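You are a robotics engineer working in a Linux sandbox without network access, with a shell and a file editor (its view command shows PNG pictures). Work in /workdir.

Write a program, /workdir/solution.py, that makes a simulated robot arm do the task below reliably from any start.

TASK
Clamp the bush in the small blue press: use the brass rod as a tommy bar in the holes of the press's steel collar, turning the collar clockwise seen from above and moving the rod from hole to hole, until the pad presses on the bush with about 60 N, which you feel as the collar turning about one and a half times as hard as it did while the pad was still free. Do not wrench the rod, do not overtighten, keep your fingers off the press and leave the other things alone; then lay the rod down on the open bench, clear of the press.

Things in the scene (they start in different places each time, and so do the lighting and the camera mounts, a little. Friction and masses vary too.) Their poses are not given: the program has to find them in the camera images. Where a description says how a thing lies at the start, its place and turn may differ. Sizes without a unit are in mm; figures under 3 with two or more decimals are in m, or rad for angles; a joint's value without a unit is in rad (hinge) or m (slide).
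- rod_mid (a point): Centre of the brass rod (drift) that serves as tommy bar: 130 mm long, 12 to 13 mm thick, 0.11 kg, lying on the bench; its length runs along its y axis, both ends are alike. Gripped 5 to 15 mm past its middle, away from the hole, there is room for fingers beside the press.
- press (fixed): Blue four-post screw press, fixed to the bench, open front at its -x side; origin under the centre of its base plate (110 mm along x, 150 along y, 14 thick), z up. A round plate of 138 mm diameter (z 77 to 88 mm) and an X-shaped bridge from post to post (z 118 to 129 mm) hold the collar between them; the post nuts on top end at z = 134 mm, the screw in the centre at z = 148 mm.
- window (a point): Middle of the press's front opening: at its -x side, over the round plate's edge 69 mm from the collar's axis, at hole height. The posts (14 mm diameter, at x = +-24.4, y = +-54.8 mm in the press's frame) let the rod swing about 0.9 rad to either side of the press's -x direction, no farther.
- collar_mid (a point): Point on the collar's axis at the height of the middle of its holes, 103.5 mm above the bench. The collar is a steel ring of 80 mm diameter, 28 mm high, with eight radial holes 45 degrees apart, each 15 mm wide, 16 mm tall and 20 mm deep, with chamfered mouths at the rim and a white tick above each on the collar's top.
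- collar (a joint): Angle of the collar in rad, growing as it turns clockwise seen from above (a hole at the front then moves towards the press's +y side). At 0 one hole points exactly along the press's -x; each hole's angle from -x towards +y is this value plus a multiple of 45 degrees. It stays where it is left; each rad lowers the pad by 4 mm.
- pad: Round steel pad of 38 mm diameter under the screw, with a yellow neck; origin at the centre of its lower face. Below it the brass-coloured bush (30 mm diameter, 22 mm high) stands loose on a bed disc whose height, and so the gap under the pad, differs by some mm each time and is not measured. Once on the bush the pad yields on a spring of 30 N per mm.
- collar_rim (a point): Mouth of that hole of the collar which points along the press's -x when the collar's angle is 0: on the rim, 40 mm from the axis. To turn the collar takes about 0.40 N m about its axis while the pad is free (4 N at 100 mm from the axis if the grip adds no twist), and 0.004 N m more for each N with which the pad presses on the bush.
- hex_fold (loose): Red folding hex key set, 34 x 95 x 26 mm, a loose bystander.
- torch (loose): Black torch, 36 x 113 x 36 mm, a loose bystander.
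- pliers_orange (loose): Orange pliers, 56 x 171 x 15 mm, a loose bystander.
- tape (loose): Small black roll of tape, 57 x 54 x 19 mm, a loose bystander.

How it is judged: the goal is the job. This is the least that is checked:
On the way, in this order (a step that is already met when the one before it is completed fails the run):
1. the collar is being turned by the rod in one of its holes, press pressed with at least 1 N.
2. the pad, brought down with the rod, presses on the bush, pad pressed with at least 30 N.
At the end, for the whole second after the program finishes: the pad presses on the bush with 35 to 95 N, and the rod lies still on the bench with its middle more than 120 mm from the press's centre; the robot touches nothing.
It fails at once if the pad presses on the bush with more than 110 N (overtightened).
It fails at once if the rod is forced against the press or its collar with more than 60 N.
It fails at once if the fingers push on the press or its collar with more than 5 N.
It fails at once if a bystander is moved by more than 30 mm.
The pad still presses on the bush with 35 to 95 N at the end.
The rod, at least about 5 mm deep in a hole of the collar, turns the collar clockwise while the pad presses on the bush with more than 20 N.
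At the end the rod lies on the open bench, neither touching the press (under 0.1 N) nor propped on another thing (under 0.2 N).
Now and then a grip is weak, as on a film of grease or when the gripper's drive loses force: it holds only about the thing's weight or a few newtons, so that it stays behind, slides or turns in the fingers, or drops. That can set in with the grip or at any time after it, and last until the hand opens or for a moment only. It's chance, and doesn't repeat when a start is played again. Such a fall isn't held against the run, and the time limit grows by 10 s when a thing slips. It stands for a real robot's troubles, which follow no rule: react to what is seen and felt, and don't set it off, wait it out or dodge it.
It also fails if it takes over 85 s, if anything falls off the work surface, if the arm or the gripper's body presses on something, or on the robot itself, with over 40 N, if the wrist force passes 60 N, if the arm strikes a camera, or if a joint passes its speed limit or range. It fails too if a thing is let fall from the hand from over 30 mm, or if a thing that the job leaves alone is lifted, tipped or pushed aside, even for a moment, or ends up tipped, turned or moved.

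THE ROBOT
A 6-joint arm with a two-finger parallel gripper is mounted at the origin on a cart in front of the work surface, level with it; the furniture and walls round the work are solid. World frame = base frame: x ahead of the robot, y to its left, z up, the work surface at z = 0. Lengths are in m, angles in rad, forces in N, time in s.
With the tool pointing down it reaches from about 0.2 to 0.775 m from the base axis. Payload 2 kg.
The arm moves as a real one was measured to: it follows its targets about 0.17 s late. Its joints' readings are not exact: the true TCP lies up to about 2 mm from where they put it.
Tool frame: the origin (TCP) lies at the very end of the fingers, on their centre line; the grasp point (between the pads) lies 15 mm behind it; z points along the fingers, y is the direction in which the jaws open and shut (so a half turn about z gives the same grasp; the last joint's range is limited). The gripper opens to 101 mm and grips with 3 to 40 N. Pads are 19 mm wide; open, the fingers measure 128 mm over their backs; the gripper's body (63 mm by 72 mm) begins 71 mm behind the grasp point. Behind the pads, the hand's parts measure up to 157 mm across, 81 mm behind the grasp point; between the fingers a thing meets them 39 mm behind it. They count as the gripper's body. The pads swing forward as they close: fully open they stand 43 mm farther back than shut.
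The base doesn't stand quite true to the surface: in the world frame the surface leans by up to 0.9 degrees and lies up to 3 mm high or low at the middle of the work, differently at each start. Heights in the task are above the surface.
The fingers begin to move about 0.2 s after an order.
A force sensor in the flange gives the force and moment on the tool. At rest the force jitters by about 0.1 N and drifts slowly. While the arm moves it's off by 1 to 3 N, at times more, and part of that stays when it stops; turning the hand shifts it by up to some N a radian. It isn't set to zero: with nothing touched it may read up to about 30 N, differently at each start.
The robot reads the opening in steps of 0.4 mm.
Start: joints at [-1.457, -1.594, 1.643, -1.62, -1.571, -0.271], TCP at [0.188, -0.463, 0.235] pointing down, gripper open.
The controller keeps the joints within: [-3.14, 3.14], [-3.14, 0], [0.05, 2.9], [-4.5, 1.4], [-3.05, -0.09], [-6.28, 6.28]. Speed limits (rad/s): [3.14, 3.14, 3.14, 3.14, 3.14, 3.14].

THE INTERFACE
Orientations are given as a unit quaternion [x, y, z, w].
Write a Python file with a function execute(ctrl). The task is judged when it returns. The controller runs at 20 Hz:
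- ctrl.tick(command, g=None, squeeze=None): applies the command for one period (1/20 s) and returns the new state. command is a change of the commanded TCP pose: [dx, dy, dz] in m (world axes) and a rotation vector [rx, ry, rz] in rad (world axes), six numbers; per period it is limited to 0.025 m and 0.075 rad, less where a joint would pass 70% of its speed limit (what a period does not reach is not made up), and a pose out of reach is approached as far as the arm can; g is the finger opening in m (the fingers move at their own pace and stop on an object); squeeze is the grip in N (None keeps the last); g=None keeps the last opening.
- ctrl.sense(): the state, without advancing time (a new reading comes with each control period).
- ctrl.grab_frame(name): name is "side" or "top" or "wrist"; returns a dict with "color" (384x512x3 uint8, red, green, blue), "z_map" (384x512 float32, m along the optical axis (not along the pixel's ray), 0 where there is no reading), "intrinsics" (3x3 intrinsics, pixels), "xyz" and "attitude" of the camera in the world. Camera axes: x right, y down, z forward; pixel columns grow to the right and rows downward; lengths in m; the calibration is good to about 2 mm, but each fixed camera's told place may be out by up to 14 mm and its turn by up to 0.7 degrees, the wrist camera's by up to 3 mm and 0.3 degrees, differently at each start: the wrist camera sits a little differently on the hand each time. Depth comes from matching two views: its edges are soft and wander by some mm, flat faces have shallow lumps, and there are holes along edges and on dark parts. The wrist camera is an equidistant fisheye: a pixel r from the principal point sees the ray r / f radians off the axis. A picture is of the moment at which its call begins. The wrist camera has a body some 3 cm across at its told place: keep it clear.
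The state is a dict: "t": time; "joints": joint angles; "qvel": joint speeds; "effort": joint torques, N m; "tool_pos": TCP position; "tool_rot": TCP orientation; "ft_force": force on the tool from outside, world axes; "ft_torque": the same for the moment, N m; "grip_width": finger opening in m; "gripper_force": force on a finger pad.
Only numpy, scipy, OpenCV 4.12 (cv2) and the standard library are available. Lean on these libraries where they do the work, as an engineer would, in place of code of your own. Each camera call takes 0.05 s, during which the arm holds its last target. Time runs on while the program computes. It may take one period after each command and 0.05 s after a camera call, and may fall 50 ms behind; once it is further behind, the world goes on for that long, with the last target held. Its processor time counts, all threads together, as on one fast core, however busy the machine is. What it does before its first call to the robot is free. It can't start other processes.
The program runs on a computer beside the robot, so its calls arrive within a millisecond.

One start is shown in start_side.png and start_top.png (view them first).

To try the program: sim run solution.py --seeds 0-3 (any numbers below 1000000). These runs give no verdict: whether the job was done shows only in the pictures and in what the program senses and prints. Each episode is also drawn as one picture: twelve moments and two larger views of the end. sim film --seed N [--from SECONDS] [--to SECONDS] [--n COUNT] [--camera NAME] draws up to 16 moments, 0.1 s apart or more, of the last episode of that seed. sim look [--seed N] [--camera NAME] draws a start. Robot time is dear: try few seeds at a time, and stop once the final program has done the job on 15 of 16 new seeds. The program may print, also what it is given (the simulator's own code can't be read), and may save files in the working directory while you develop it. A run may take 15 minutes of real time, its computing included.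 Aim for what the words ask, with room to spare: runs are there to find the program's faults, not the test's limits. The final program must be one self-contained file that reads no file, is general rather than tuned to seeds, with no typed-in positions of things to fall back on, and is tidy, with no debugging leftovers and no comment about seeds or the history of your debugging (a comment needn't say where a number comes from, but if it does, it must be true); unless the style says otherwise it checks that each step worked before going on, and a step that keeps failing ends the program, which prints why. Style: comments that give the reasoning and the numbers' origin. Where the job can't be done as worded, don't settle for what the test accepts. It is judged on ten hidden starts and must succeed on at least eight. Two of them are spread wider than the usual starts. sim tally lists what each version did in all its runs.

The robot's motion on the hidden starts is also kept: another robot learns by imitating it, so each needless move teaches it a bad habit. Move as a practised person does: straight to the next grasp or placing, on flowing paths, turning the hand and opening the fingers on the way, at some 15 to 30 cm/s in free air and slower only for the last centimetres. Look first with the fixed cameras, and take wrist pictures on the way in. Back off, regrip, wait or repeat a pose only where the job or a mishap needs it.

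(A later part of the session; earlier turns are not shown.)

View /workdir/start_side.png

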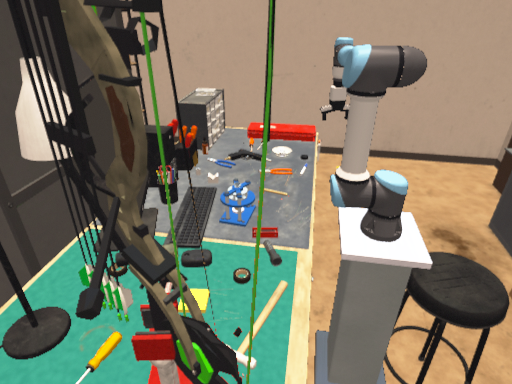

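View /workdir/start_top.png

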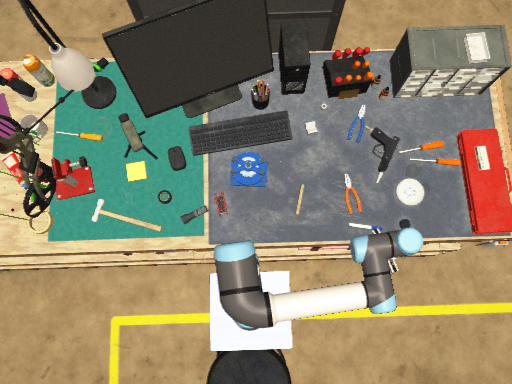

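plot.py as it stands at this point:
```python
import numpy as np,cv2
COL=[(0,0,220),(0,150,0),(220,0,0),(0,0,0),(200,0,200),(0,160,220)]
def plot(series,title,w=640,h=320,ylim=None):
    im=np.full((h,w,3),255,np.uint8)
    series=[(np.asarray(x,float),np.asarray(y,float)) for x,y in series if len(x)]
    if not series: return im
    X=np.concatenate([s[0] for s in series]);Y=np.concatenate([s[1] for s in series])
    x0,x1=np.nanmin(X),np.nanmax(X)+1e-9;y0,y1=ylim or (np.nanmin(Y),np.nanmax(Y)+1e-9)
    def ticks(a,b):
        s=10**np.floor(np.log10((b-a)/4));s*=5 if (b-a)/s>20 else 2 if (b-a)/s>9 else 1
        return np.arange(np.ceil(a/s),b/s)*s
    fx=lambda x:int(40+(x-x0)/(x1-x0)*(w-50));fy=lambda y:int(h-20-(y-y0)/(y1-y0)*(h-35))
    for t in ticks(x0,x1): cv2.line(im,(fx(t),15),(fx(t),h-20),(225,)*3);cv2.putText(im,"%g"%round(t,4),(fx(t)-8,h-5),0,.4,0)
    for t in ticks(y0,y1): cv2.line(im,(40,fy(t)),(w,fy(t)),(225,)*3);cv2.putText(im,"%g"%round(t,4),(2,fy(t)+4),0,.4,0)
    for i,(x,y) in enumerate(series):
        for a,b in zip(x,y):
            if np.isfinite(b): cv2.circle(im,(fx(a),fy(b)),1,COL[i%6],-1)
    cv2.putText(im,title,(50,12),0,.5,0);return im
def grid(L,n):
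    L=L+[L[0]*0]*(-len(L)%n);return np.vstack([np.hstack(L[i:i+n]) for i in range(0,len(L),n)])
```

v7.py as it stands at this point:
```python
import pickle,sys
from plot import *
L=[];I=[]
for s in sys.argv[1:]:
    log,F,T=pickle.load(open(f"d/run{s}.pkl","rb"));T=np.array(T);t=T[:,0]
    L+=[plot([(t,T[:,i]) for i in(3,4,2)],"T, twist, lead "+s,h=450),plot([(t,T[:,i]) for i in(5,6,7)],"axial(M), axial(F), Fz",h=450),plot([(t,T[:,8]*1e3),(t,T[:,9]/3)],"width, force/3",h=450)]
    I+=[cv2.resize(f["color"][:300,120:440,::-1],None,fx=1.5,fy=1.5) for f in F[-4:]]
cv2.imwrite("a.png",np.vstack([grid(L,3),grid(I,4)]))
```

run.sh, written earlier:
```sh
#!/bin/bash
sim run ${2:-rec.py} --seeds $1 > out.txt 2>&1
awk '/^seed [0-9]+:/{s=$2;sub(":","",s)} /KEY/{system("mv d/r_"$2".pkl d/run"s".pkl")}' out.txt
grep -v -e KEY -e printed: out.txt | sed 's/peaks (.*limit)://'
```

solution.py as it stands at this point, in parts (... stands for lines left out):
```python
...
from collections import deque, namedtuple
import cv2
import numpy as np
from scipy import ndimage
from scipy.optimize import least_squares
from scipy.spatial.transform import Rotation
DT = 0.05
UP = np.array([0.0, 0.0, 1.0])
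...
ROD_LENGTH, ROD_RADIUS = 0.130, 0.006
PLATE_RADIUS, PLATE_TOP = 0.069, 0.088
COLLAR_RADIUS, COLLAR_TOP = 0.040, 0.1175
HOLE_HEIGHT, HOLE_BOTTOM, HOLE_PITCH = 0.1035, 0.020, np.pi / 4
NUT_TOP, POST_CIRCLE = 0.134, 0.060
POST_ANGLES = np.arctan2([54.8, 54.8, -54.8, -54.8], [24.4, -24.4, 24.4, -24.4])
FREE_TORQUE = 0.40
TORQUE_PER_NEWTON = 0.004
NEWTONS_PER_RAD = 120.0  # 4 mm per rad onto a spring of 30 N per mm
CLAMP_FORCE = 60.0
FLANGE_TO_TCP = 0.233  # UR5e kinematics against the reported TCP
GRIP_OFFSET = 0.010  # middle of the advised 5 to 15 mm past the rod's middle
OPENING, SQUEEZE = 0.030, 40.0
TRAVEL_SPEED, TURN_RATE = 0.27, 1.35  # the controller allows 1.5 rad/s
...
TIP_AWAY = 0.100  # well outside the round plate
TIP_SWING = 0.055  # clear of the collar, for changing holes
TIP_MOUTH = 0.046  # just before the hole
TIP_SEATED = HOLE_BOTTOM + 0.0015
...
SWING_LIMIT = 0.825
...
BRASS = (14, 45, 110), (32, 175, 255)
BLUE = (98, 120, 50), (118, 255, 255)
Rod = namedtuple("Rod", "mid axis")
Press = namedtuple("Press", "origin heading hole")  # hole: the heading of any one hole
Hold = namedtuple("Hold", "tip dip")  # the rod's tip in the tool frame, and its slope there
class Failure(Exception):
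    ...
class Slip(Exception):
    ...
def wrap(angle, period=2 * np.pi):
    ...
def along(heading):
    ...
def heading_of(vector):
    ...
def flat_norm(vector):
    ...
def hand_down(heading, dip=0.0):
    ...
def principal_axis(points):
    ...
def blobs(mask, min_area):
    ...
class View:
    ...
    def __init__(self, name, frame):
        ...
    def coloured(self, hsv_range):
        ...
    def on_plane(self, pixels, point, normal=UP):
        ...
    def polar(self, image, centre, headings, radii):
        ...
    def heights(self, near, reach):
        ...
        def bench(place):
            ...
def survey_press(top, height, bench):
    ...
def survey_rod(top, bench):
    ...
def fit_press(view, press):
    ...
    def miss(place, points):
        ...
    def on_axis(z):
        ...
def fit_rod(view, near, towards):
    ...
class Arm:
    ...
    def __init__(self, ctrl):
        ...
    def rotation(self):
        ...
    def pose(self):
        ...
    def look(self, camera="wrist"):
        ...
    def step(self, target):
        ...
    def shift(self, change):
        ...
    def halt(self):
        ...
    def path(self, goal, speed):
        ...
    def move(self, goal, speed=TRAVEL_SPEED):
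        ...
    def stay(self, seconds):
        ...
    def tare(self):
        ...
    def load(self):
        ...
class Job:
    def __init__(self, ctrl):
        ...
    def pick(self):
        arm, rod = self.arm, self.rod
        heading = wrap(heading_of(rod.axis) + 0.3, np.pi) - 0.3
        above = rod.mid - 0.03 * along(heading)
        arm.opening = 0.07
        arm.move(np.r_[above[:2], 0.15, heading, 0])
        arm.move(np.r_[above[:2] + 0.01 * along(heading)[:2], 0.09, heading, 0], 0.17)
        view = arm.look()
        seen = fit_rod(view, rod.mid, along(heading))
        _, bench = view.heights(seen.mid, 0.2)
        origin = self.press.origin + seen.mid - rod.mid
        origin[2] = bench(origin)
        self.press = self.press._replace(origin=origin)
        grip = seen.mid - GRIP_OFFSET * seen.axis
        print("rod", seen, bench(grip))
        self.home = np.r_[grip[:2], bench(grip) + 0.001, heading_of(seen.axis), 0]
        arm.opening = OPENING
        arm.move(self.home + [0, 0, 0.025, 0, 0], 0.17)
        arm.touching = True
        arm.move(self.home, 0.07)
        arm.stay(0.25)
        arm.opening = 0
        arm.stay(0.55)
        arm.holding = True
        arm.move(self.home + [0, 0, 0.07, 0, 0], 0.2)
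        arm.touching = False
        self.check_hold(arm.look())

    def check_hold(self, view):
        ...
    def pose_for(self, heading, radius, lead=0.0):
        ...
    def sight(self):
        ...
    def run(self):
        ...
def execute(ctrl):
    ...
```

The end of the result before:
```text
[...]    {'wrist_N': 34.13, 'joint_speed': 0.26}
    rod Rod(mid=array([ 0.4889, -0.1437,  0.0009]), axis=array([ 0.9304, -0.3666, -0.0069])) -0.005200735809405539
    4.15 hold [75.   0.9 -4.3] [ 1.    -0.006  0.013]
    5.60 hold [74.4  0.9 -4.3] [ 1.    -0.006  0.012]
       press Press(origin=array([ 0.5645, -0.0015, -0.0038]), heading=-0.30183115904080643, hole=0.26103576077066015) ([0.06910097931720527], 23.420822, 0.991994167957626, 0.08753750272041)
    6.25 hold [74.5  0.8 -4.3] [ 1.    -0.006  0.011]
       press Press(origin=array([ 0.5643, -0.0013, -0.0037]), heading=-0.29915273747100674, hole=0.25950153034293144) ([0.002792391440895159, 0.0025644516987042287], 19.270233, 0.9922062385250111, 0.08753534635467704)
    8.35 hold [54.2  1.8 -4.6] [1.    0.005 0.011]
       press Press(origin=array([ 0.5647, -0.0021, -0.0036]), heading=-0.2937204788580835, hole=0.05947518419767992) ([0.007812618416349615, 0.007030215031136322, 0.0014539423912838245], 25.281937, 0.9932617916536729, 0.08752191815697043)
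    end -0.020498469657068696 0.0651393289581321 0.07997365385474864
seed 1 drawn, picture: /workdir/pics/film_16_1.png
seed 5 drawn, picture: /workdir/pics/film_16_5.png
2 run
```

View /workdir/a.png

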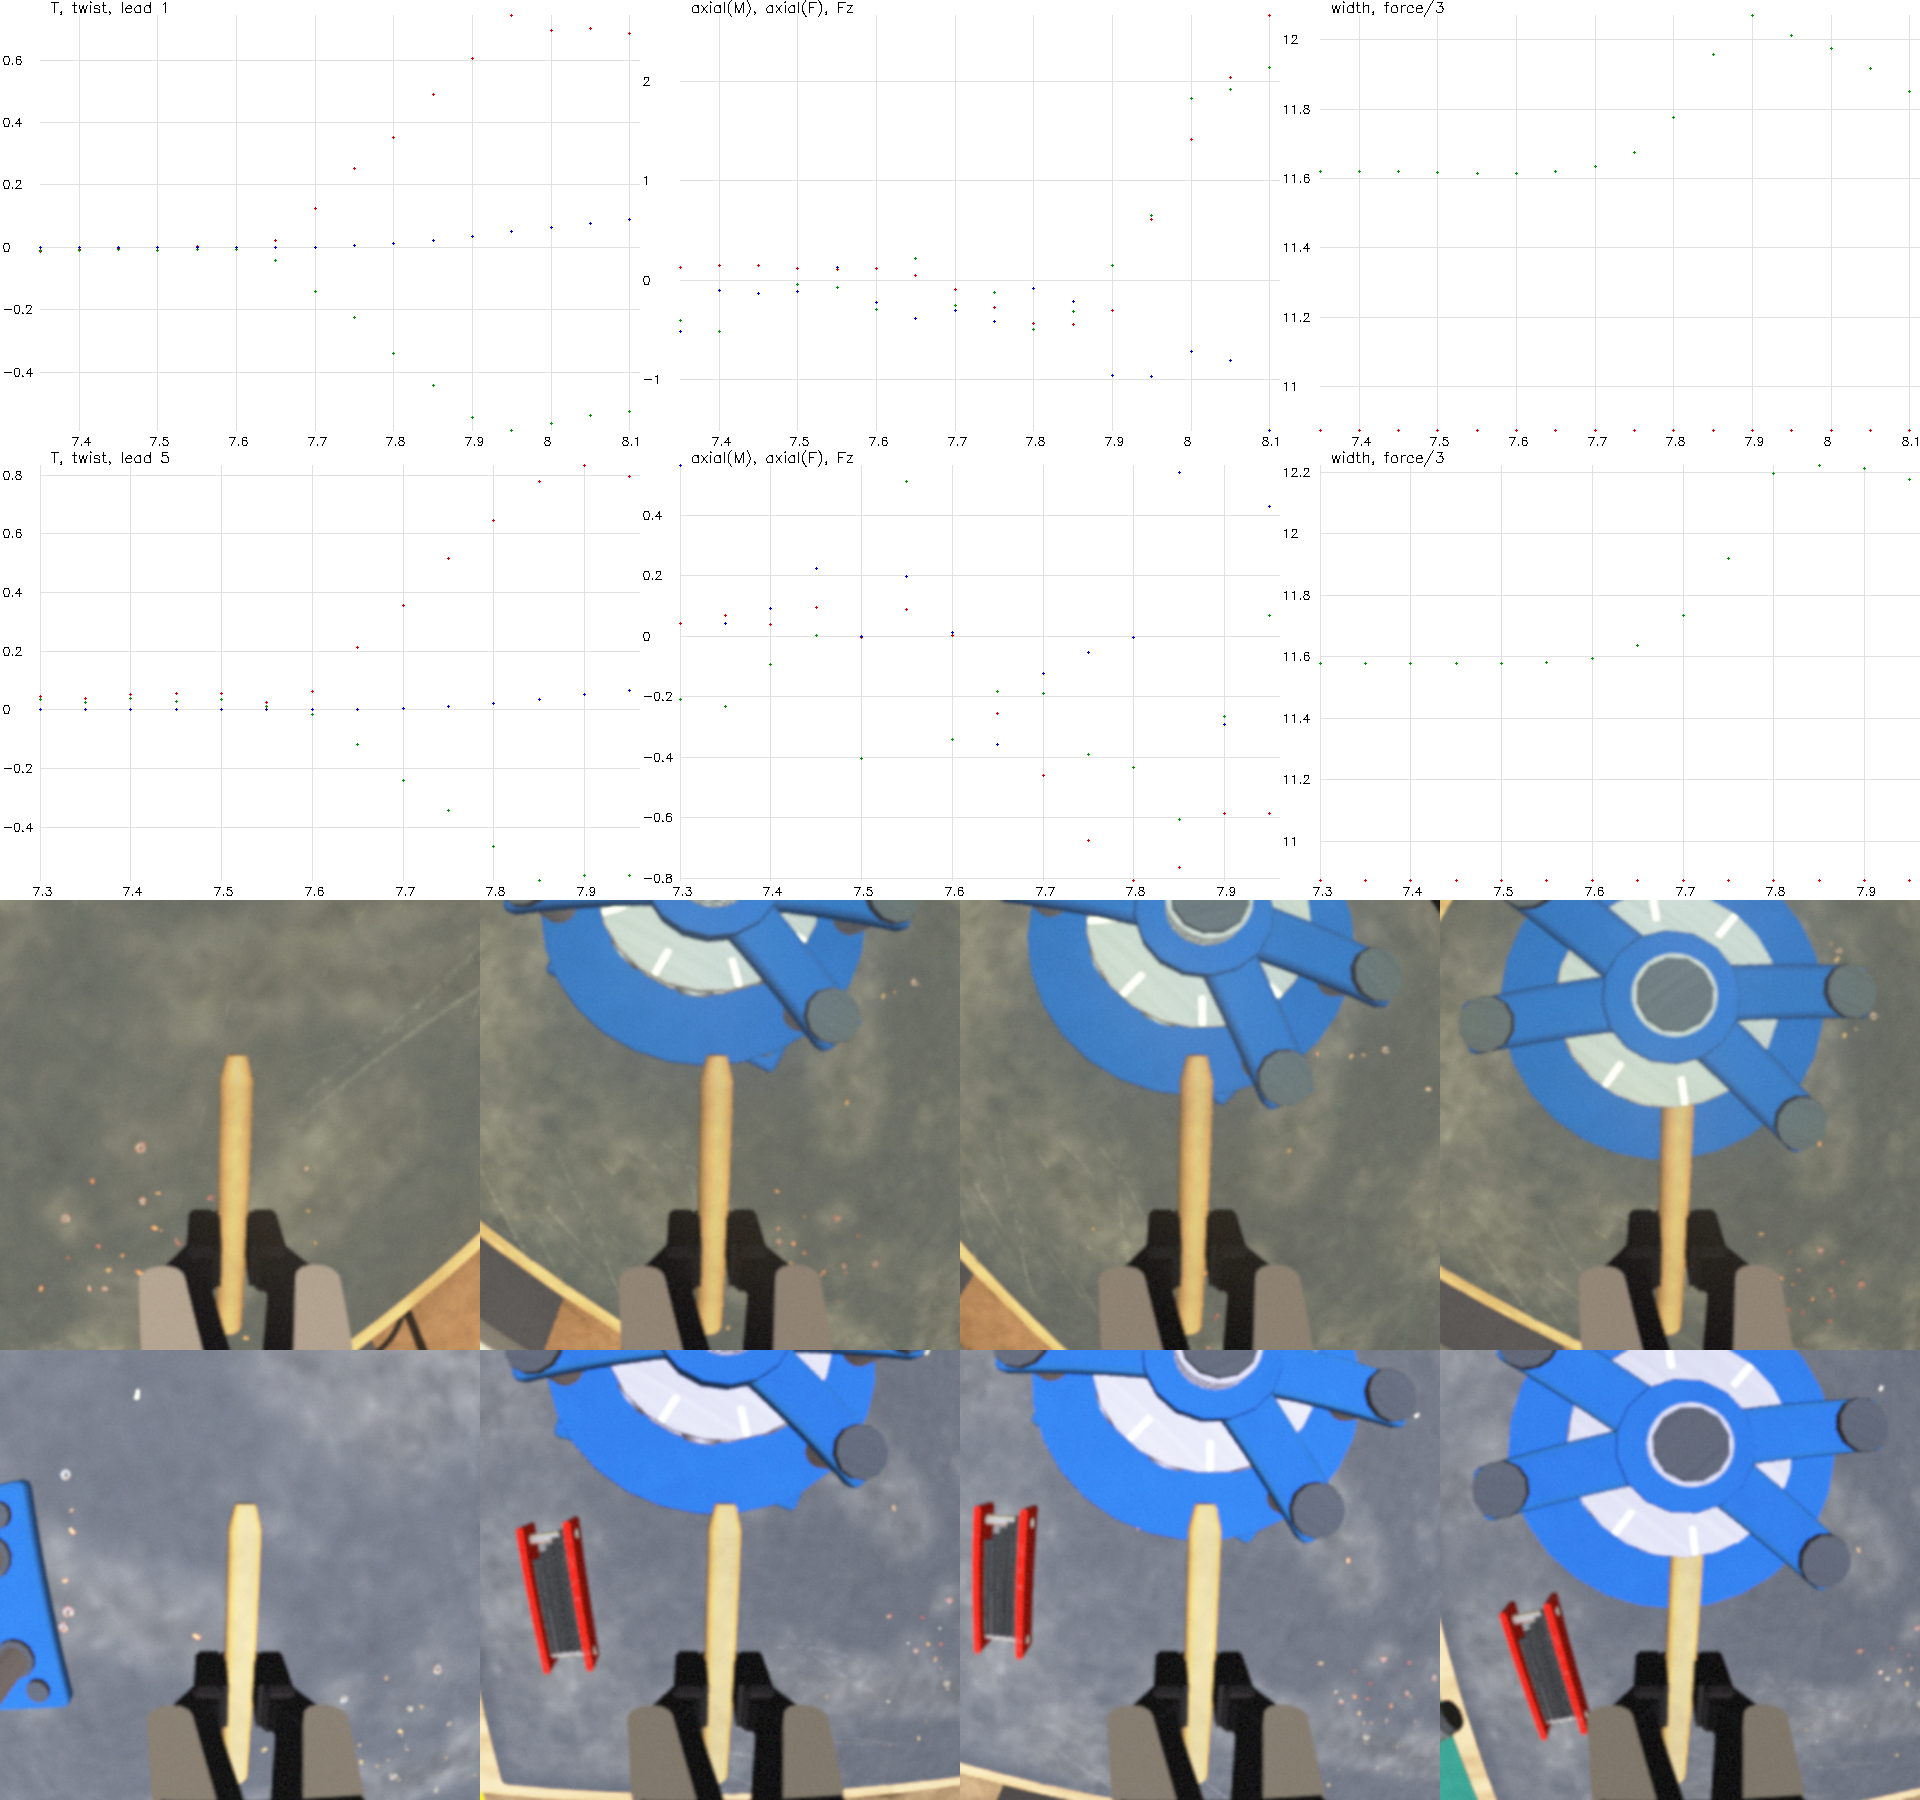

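```bash
cd /workdir; cat > v8.py <<'E'
import pickle,sys,numpy as np
from scipy.spatial.transform import Rotation as R
np.set_printoptions(precision=3,suppress=True,linewidth=170)
for s in (1,5):
    log,F,T=pickle.load(open(f"d/run{s}.pkl","rb"))
    z=[l for l in log if 6.3<l["t"]<6.6];F0=np.mean([l["ft_force"] for l in z],0);M0=np.mean([l["ft_torque"] for l in z],0)
    for l in log:
        if 6.7<l["t"]<9.6:
            Ri=R.from_quat(l["tool_rot"]).inv();f=Ri.apply(l["ft_force"]-F0);m=Ri.apply(l["ft_torque"]-M0);x=Ri.inv().apply([1,0,0])
            print(round(l["t"],2),round(np.arctan2(x[1],x[0]),3),f,m,round(-m[0]/f[1],3),round(f[1]*.096-m[2],2))
    print([ (round(l["t"],2),round(l["ft_force"][2]-F0[2],1),round(l["tool_pos"][2]*1e3,1),round(l["grip_width"]*1e3,1)) for l in log if l["tool_pos"][2]<.008])
E
python3 v8.py
```

```text
6.75 0.995 [-0.11   0.121 -0.059] [ 0.001 -0.009  0.004] -0.008 0.01
6.8 0.996 [-0.001 -0.085  0.52 ] [ 0.009 -0.002  0.008] 0.107 -0.02
6.85 0.996 [ 0.179 -0.178  0.288] [ 0.011 -0.007  0.001] 0.059 -0.02
6.9 0.996 [-0.118  0.062  0.326] [0.004 0.005 0.003] -0.063 0.0
6.95 0.996 [ 0.017 -0.241 -0.087] [ 0.001 -0.003  0.001] 0.004 -0.02
7.0 0.996 [-0.019  0.272 -0.086] [0.005 0.022 0.017] -0.017 0.01
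7.05 0.996 [-0.113  0.592  0.427] [ 0.013  0.005 -0.002] -0.022 0.06
7.1 0.996 [-0.382 -0.08   0.022] [ 0.004  0.004 -0.002] 0.045 -0.01
7.15 0.996 [-0.017 -0.255 -0.077] [ 0.012  0.008 -0.001] 0.047 -0.02
7.2 0.996 [-0.42  -0.169  0.181] [0.015 0.011 0.002] 0.091 -0.02
7.25 0.996 [-0.363 -0.177  0.143] [0.011 0.012 0.   ] 0.06 -0.02
7.3 0.996 [-0.467 -0.006  0.326] [0.014 0.02  0.003] 2.29 -0.0
7.35 0.996 [-0.573 -0.081 -0.09 ] [-0.006  0.023  0.004] -0.074 -0.01
7.4 0.995 [-0.222  0.305 -0.058] [-0.004  0.023  0.001] 0.012 0.03
7.45 0.993 [-0.129  0.088 -0.078] [0.005 0.018 0.003] -0.056 0.01
7.5 0.989 [-0.144 -0.035 -0.31 ] [-0.018  0.014 -0.001] -0.506 -0.0
7.55 0.982 [-0.394  0.22   0.043] [-0.014  0.016  0.001] 0.065 0.02
7.6 0.972 [0.065 0.827 0.213] [-0.15  -0.015  0.035] 0.181 0.04
7.65 0.959 [-0.628  2.812  0.133] [-0.635 -0.109  0.129] 0.226 0.14
7.7 0.943 [-0.693  4.365  0.26 ] [-1.149 -0.224  0.207] 0.263 0.21
7.75 0.925 [-1.335  6.291 -0.069] [-1.678 -0.346  0.317] 0.267 0.29
7.8 0.906 [-1.366  7.559  0.085] [-2.258 -0.458  0.413] 0.299 0.31
7.85 0.886 [-1.163  8.885  0.854] [-2.782 -0.545  0.509] 0.313 0.34
7.9 0.865 [-1.063 10.951  0.886] [-3.213 -0.447  0.544] 0.293 0.51
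7.95 0.843 [ 0.064 11.129  0.672] [-3.038 -0.262  0.529] 0.273 0.54
8.0 0.818 [ 0.328 10.3    0.77 ] [-2.986 -0.132  0.505] 0.29 0.48
8.05 0.792 [0.727 9.647 1.491] [-2.911  0.013  0.495] 0.302 0.43
8.1 0.764 [ 1.062 10.071  0.916] [-2.806  0.161  0.448] 0.279 0.52
8.15 0.735 [ 1.987 10.327  1.159] [-2.662  0.325  0.412] 0.258 0.58
8.2 0.705 [3.085 9.14  1.906] [-2.492  0.513  0.382] 0.273 0.5
8.25 0.676 [2.912 8.702 1.522] [-2.319  0.699  0.339] 0.267 0.5
8.3 0.651 [3.369 8.631 0.809] [-2.179  0.747  0.315] 0.252 0.51
8.35 0.63 [3.236 8.583 1.232] [-2.057  0.775  0.286] 0.24 0.54
8.4 0.614 [4.231 8.599 0.929] [-1.982  0.871  0.27 ] 0.23 0.56
8.45 0.602 [4.782 8.383 1.444] [-1.91   1.015  0.239] 0.228 0.57
8.5 0.595 [4.055 8.379 0.785] [-1.85   0.815  0.229] 0.221 0.58
8.6 0.589 [4.326 7.991 0.938] [-1.851  0.971  0.222] 0.232 0.54
8.65 0.588 [4.405 8.156 0.891] [-1.844  1.011  0.227] 0.226 0.56
8.7 0.59 [3.624 7.967 0.644] [-1.814  0.786  0.249] 0.228 0.52
8.75 0.596 [3.307 7.352 0.375] [-1.575  0.592  0.246] 0.214 0.46
8.8 0.606 [2.205 6.315 0.354] [-1.317  0.33   0.258] 0.209 0.35
8.85 0.619 [ 1.593  5.56  -0.177] [-1.04   0.167  0.227] 0.187 0.31
8.9 0.638 [1.1   4.507 0.137] [-0.78   0.131  0.189] 0.173 0.24
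8.95 0.659 [1.219 3.202 0.396] [-0.481  0.096  0.123] 0.15 0.18
9.0 0.68 [1.072 2.526 0.178] [-0.177  0.069  0.056] 0.07 0.19
9.05 0.7 [1.49  1.986 0.227] [0.021 0.035 0.024] -0.011 0.17
9.1 0.716 [0.734 1.83  0.145] [0.019 0.033 0.028] -0.01 0.15
9.15 0.73 [ 1.182  1.861 -0.446] [-0.002  0.043  0.019] 0.001 0.16
9.2 0.739 [ 1.417  1.593 -0.327] [0.01  0.039 0.016] -0.006 0.14
9.25 0.745 [ 1.461  1.548 -0.059] [0.011 0.018 0.017] -0.007 0.13
9.3 0.748 [1.466 1.216 0.007] [0.032 0.011 0.004] -0.026 0.11
9.35 0.75 [ 0.685  1.476 -0.11 ] [0.019 0.015 0.018] -0.013 0.12
9.4 0.751 [0.851 1.214 0.518] [0.026 0.014 0.014] -0.021 0.1
9.45 0.752 [ 0.839  1.436 -0.   ] [0.027 0.007 0.019] -0.019 0.12
9.5 0.752 [0.843 1.568 0.197] [ 0.029 -0.012  0.024] -0.018 0.13
9.55 0.752 [ 1.217  1.31  -0.13 ] [ 0.029 -0.007  0.015] -0.022 0.11
[(2.8, np.float64(1.1), np.float64(7.0), 30.0), (2.85, np.float64(1.1), np.float64(5.4), 30.0), (2.9, np.float64(0.8), np.float64(4.3), 30.0), (2.95, np.float64(1.0), np.float64(3.6), 30.0), (3.0, np.float64(1.2), np.float64(3.2), 30.0), (3.05, np.float64(1.1), np.float64(3.0), 25.1), (3.1, np.float64(2.1), np.float64(2.9), 18.8), (3.15, np.float64(15.3), np.float64(2.8), 12.4), (3.2, np.float64(8.4), np.float64(3.2), 10.9), (3.25, np.float64(9.3), np.float64(3.2), 10.9), (3.3, np.float64(9.5), np.float64(3.2), 10.9), (3.35, np.float64(9.7), np.float64(3.2), 10.9), (3.4, np.float64(8.9), np.float64(3.2), 10.9), (3.45, np.float64(0.2), np.float64(3.3), 10.9), (3.5, np.float64(-1.1), np.float64(4.0), 10.9), (3.55, np.float64(-1.3), np.float64(6.1), 10.9)]
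6.75 0.26 [-0.093  0.786 -0.249] [-0.017  0.006 -0.018] 0.022 0.09
6.8 0.26 [-0.356  0.363 -0.026] [-0.036  0.    -0.014] 0.101 0.05
6.85 0.26 [0.217 0.013 0.406] [-0.015 -0.004 -0.02 ] 1.087 0.02
6.9 0.26 [-0.363 -0.039  0.33 ] [-0.026 -0.011 -0.021] -0.679 0.02
6.95 0.259 [ 0.22  -0.306  0.29 ] [ 0.002  0.025 -0.001] 0.006 -0.03
7.0 0.26 [-0.014 -0.109  0.164] [-0.019 -0.    -0.005] -0.174 -0.01
7.05 0.259 [-0.333  0.208  0.08 ] [-0.014 -0.012 -0.014] 0.066 0.03
7.1 0.259 [-0.199  0.268 -0.048] [-0.028  0.01  -0.013] 0.105 0.04
7.15 0.259 [-0.461  0.101 -0.052] [-0.04   0.006 -0.024] 0.4 0.03
7.2 0.26 [-0.439 -0.121 -0.261] [-0.031  0.001 -0.03 ] -0.255 0.02
7.25 0.259 [-0.291  0.512 -0.491] [-0.026  0.006 -0.032] 0.05 0.08
7.3 0.259 [-0.323  0.347  0.034] [-0.029  0.012 -0.023] 0.084 0.06
7.35 0.259 [-0.176  0.129 -0.017] [-0.036  0.004 -0.035] 0.277 0.05
7.4 0.257 [-0.126  0.687 -0.155] [-0.061  0.015 -0.025] 0.089 0.09
7.45 0.252 [-0.525  0.46   0.054] [-0.053 -0.008 -0.028] 0.115 0.07
7.5 0.245 [ 0.398  0.373 -0.153] [-0.031  0.014 -0.001] 0.084 0.04
7.55 0.235 [-0.486  0.514 -0.004] [-0.181 -0.024  0.029] 0.352 0.02
7.6 0.222 [-0.596  2.597  0.329] [-0.783 -0.159  0.134] 0.301 0.12
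7.65 0.206 [-0.873  4.411  0.052] [-1.415 -0.297  0.257] 0.321 0.17
7.7 0.188 [-1.457  6.722 -0.063] [-2.051 -0.453  0.364] 0.305 0.28
7.75 0.169 [-1.773  7.846 -0.16 ] [-2.651 -0.602  0.488] 0.338 0.27
7.8 0.149 [-2.382  9.635 -0.756] [-3.241 -0.732  0.609] 0.336 0.32
7.85 0.128 [-2.37  10.57   0.028] [-3.337 -0.753  0.604] 0.316 0.41
7.9 0.106 [-1.969  9.493 -0.748] [-3.247 -0.777  0.621] 0.342 0.29
7.95 0.081 [-2.251  9.172 -0.419] [-3.178 -0.794  0.627] 0.347 0.25
8.0 0.055 [-1.927  9.051 -0.135] [-3.144 -0.775  0.632] 0.347 0.24
8.05 0.028 [-1.733  8.655 -0.623] [-3.044 -0.763  0.631] 0.352 0.2
8.1 0.002 [-2.187  8.046 -0.639] [-2.93  -0.687  0.629] 0.364 0.14
8.15 -0.022 [-1.581  8.232 -0.79 ] [-2.829 -0.561  0.642] 0.344 0.15
8.2 -0.043 [-1.68   7.603 -0.391] [-2.779 -0.455  0.611] 0.365 0.12
8.25 -0.059 [-0.967  6.782 -0.566] [-2.672 -0.326  0.612] 0.394 0.04
8.3 -0.07 [-0.65   7.03  -0.588] [-2.646 -0.242  0.606] 0.376 0.07
8.35 -0.077 [-0.32   7.008 -0.51 ] [-2.612 -0.195  0.603] 0.373 0.07
8.45 -0.083 [-0.13   6.944 -0.451] [-2.598 -0.121  0.6  ] 0.374 0.07
8.5 -0.084 [ 0.004  6.813 -0.36 ] [-2.569 -0.068  0.609] 0.377 0.04
8.55 -0.082 [ 0.381  6.398 -0.311] [-2.484  0.04   0.622] 0.388 -0.01
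8.6 -0.076 [ 0.863  5.26  -0.291] [-2.219  0.251  0.606] 0.422 -0.1
8.65 -0.066 [ 1.411  4.568 -0.085] [-1.927  0.306  0.56 ] 0.422 -0.12
8.7 -0.051 [ 1.55   4.083 -0.056] [-1.614  0.24   0.501] 0.395 -0.11
8.75 -0.033 [ 1.161  2.594 -0.149] [-1.155  0.175  0.405] 0.445 -0.16
8.8 -0.013 [ 0.84   0.726 -0.265] [-0.647  0.116  0.291] 0.89 -0.22
8.85 0.006 [ 0.442  0.05  -0.352] [-0.205  0.049  0.196] 4.107 -0.19
8.9 0.023 [ 0.524 -0.809 -0.147] [0.013 0.036 0.152] 0.016 -0.23
8.95 0.036 [ 0.232 -1.146 -0.292] [0.019 0.034 0.143] 0.016 -0.25
9.0 0.045 [ 0.247 -0.583 -0.147] [0.009 0.026 0.14 ] 0.015 -0.2
9.05 0.051 [ 0.265 -0.855 -0.359] [0.032 0.028 0.148] 0.037 -0.23
9.1 0.055 [-0.27  -0.707 -0.37 ] [0.023 0.011 0.133] 0.033 -0.2
9.15 0.057 [ 0.398 -0.84  -0.87 ] [0.055 0.016 0.141] 0.065 -0.22
9.2 0.058 [ 0.544 -0.548 -0.208] [0.037 0.022 0.131] 0.068 -0.18
9.25 0.059 [ 0.253 -0.68  -0.503] [0.03  0.009 0.121] 0.044 -0.19
9.3 0.059 [ 0.106 -0.568 -0.5  ] [ 0.047 -0.02   0.13 ] 0.082 -0.18
9.35 0.059 [ 0.565 -0.869 -0.605] [ 0.033 -0.019  0.131] 0.038 -0.21
9.4 0.059 [ 0.26  -0.834  0.142] [ 0.027 -0.029  0.129] 0.032 -0.21
9.45 0.059 [-0.163 -0.746  0.043] [ 0.027 -0.019  0.136] 0.036 -0.21
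9.5 0.059 [-0.019 -0.292 -0.042] [ 0.013 -0.028  0.13 ] 0.043 -0.16
9.55 0.059 [-0.062 -0.691 -0.031] [ 0.016 -0.029  0.128] 0.023 -0.19
[(3.1, np.float64(1.4), np.float64(7.6), 30.0), (3.15, np.float64(1.4), np.float64(4.6), 30.0), (3.2, np.float64(1.6), np.float64(2.1), 30.0), (3.25, np.float64(1.6), np.float64(0.1), 30.0), (3.3, np.float64(1.9), np.float64(-1.6), 30.0), (3.35, np.float64(1.4), np.float64(-2.7), 30.0), (3.4, np.float64(1.2), np.float64(-3.4), 30.0), (3.45, np.float64(1.2), np.float64(-3.7), 30.0), (3.5, np.float64(0.9), np.float64(-4.0), 25.1), (3.55, np.float64(9.7), np.float64(-4.1), 18.8), (3.6, np.float64(32.8), np.float64(-3.7), 13.1), (3.65, np.float64(23.5), np.float64(-3.4), 11.2), (3.7, np.float64(25.7), np.float64(-3.4), 11.2), (3.75, np.float64(25.9), np.float64(-3.4), 11.2), (3.8, np.float64(25.9), np.float64(-3.4), 11.2), (3.85, np.float64(24.7), np.float64(-3.4), 11.2), (3.9, np.float64(5.9), np.float64(-3.2), 11.2), (3.95, np.float64(-0.6), np.float64(-2.6), 10.9), (4.0, np.float64(-0.8), np.float64(-0.8), 10.9), (4.05, np.float64(-0.4), np.float64(2.5), 10.9), (4.1, np.float64(-0.6), np.float64(7.5), 10.9)]
```

```bash
cd /workdir; cat > v9.py <<'E'
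import pickle,sys,numpy as np
from plot import *
from scipy.spatial.transform import Rotation as R
L=[]
for s in sys.argv[1:]:
    log,F,T=pickle.load(open(f"d/run{s}.pkl","rb"));log=[l for l in log if l["t"]>4.3]
    g=lambda k:np.array([l[k] for l in log]);t=g("t");E=g("effort");E=E-E[(t>6.4)&(t<6.7)].mean(0);M=g("ft_torque");M=M-M[(t>6.4)&(t<6.7)].mean(0);Fo=g("ft_force");Fo=Fo-Fo[(t>6.4)&(t<6.7)].mean(0)
    q=g("joints");Rq=R.from_euler("z",-q[:,:1]);M=Rq.apply(M);Fo=Rq.apply(Fo)
    L+=[plot([(t,E[:,5]),(t,M[:,2]),(t,g("qvel")[:,5]/3)],"e6,Mz,qv/3",h=500),plot([(t,E[:,4]),(t,M[:,0]),(t,Fo[:,1]*.23)],"e5,Mx,Fy*.23",h=500),plot([(t,E[:,3]),(t,M[:,1]),(t,-Fo[:,0]*.23)],"e4,My,-Fx*.23",h=500)]
cv2.imwrite("a.png",grid(L,3))
E
python3 v9.py 1 5
```

View /workdir/a.png

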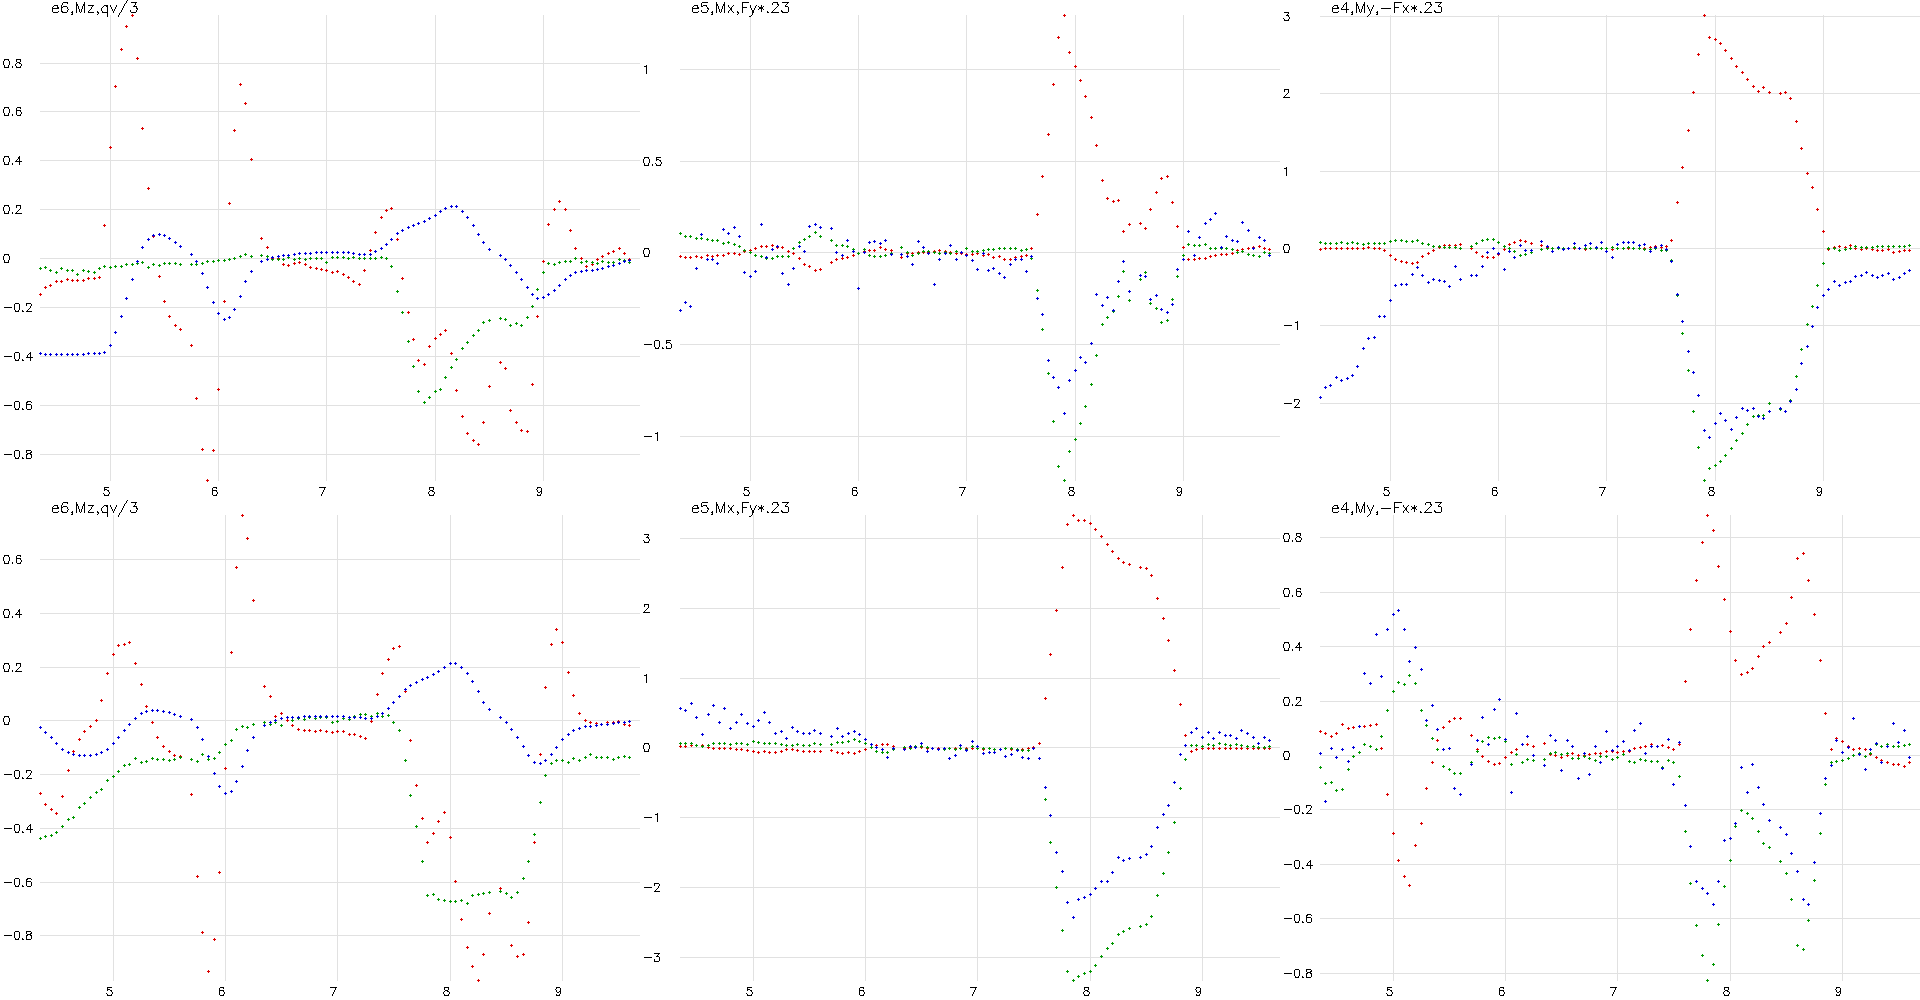

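```bash
cd /workdir; cat > v10.py <<'E'
import pickle,sys,glob,numpy as np
from plot import *
from scipy.spatial.transform import Rotation as R
np.set_printoptions(precision=3,suppress=True,linewidth=170)
L=[]
for fn in ["d/run1.pkl","d/run5.pkl","d/e1.pkl","d/e4.pkl"]+glob.glob("d/f_*"):
    log=pickle.load(open(fn,"rb"))[0]
    g=lambda k:np.array([l[k] for l in log]);t=g("t");p=g("tool_pos");m=R.from_quat(g("tool_rot")).as_matrix();h=np.arctan2(m[:,1,0],m[:,0,0])
    free=p[:,2]>.02
    if "run" in fn: free&=(t<6.8)|(t>9.15)
    a=np.gradient(np.gradient(p[:,:2],t,axis=0),t,axis=0);A=np.c_[h*0+1,np.cos(h),np.sin(h),a][free];Y=np.c_[g("ft_force"),g("ft_torque")][free]
    c=np.linalg.lstsq(A,Y,rcond=None)[0];print(fn,(Y-A@c).std(0),np.hypot(c[1],c[2]))
    L.append(plot([(h[free],Y[:,5]),(h[free],(A@c)[:,5])],fn,w=480))
cv2.imwrite("b.png",grid(L,4))
E
python3 v10.py
sed -i 's|0\]) / 0.23$|0]) / 0.329|; s|bench(grip) + 0.001,|bench(grip) + 0.002,|' solution.py; ./run.sh 1,5; python3 v7.py 1 5
```

View /workdir/a.png

```text
d/run1.pkl [0.366 0.378 0.562 0.008 0.008 0.006] [7.414 6.437 1.321 0.1   0.114 0.11 ]
d/run5.pkl [0.405 0.392 0.554 0.015 0.013 0.009] [3.511 4.138 1.974 0.185 0.129 0.727]
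d/e1.pkl [0.296 0.317 0.471 0.006 0.006 0.006] [7.26  6.625 1.449 0.078 0.085 0.115]
d/e4.pkl [0.334 0.34  0.465 0.008 0.008 0.006] [4.624 5.029 1.965 0.138 0.117 0.12 ]
d/f_624289.pkl [0.433 0.412 0.675 0.016 0.013 0.01 ] [2.938 3.776 1.696 0.188 0.187 0.74 ]
d/f_930814.pkl [0.379 0.378 0.615 0.01  0.009 0.005] [9.91  7.559 1.881 0.326 0.349 0.045]
d/f_874563.pkl [0.385 0.327 0.555 0.009 0.01  0.008] [5.97  5.403 2.531 0.173 0.199 0.489]
d/f_605674.pkl [0.347 0.379 0.579 0.007 0.008 0.006] [1.807 1.213 1.292 0.037 0.027 0.034]
seed 1: ran (19.45 s)
   {'wrist_N': 10.07, 'joint_speed': 0.53}
    rod Rod(mid=array([ 0.3858, -0.2491,  0.0076]), axis=array([ 0.6922, -0.7217, -0.0091])) 0.0017442134093050704
    3.70 hold [74.8 -2.1 -2.6] [ 1.    -0.005  0.018]
    5.65 hold [73.6 -2.1 -2.7] [ 1.    -0.007  0.016]
       press Press(origin=array([ 0.5048,  0.0142, -0.001 ]), heading=0.2647022515860228, hole=0.20323338387747925) ([-0.06441061946979865], 49.623047, 0.9936632450148666, 0.08711908625756828)
    6.30 hold [73.7 -2.1 -2.8] [ 1.    -0.006  0.015]
       press Press(origin=array([ 0.5045,  0.0135, -0.0009]), heading=0.2650588674469717, hole=0.21063561034725703) ([-0.004401328840298646, 0.005114560562196502], 48.450943, 0.9929359793379352, 0.08707715504760934)
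    11.25 hold [57.3 -1.9 -3.5] [ 1.    -0.005  0.008]
       press Press(origin=array([ 0.5095,  0.0149, -0.0009]), heading=0.28566951639170657, hole=-0.2823850818638029) ([-0.0003518024246060847, 0.03672741464593887, 0.025456334612871778], 53.802383, 0.9917532643896649, 0.08711123029882858)
    end -0.4239662262552958 0.06136857428566586 0.14158114439149294
    13.15 hold [73.7 -2.1 -2.9] [ 1.    -0.006  0.013]
       press Press(origin=array([ 0.5057,  0.0148, -0.001 ]), heading=0.2841074981244217, hole=-0.2665199299445842) ([0.01910354295566119, -0.02222757949023091], 51.417587, 0.9935842894549191, 0.08711915835890738)
    16.85 hold [56.1 -1.9 -3.3] [ 1.    -0.004  0.011]
       press Press(origin=array([ 0.5096,  0.0149, -0.0009]), heading=0.2854793306730193, hole=-0.30721225310425876) ([-0.019433641778058508, 0.017800038163676923, 0.00574910126017425], 53.054657, 0.9909758125217049, 0.08716387364248683)
    end -0.4011217665471365 0.09183705622369039 0.09390951344287773
seed 5: ran (18.65 s)
   {'wrist_N': 10.7, 'joint_speed': 0.51}
    rod Rod(mid=array([ 0.4889, -0.1437,  0.0009]), axis=array([ 0.9304, -0.3666, -0.0069])) -0.005200735809405539
    4.15 hold [75.   0.5 -3.8] [ 1.    -0.011  0.012]
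    5.60 hold [74.4  0.5 -3.8] [ 1.    -0.012  0.012]
       press Press(origin=array([ 0.5645, -0.0015, -0.0038]), heading=-0.30161932623971416, hole=0.25980148896427924) ([0.06931281211829754], 23.19223, 0.9920045224304661, 0.08753560787889755)
    6.25 hold [74.4  0.5 -3.9] [ 1.    -0.011  0.011]
       press Press(origin=array([ 0.5644, -0.0013, -0.0037]), heading=-0.29885004222065387, hole=0.2589302801535041) ([0.00295087234104896, 0.0025876956970716236], 19.22586, 0.9921674916262819, 0.08753628181490569)
    10.75 hold [55.9 -0.  -5.4] [ 0.999 -0.043 -0.024]
       press Press(origin=array([ 0.5639, -0.004 , -0.0035]), heading=-0.2920702306592575, hole=-0.18025083138845152) ([0.009067320245767618, 0.006778808539814385, 0.00449330589860697], 17.603195, 0.9926230247119944, 0.08748530358368137)
    end -0.9810697198464967 0.17351428498695043 0.015420725060596885
    12.65 hold [74.4  0.5 -4. ] [ 1.    -0.012  0.009]
       press Press(origin=array([ 0.5646, -0.0023, -0.0038]), heading=-0.29229682076818575, hole=-0.18794663307279824) ([0.008701425280867703, -0.009154605498724155], 26.097122, 0.9926611157425265, 0.08750344611654232)
    16.05 hold [54.8  0.6 -5.4] [ 1.    -0.017 -0.025]
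       press Press(origin=array([ 0.5639, -0.0041, -0.0036]), heading=-0.2933000215534336, hole=-0.1793423351878748) ([-0.00036698473726470837, -0.0002308125682501938, -0.0024118050502286437], 18.87468, 0.992766523767355, 0.08746603232143037)
    end -0.987946633072799 0.14927589938883046 0.023206134487475882
seed 1 drawn, picture: /workdir/pics/film_18_1.png
seed 5 drawn, picture: /workdir/pics/film_18_5.png
2 run
```

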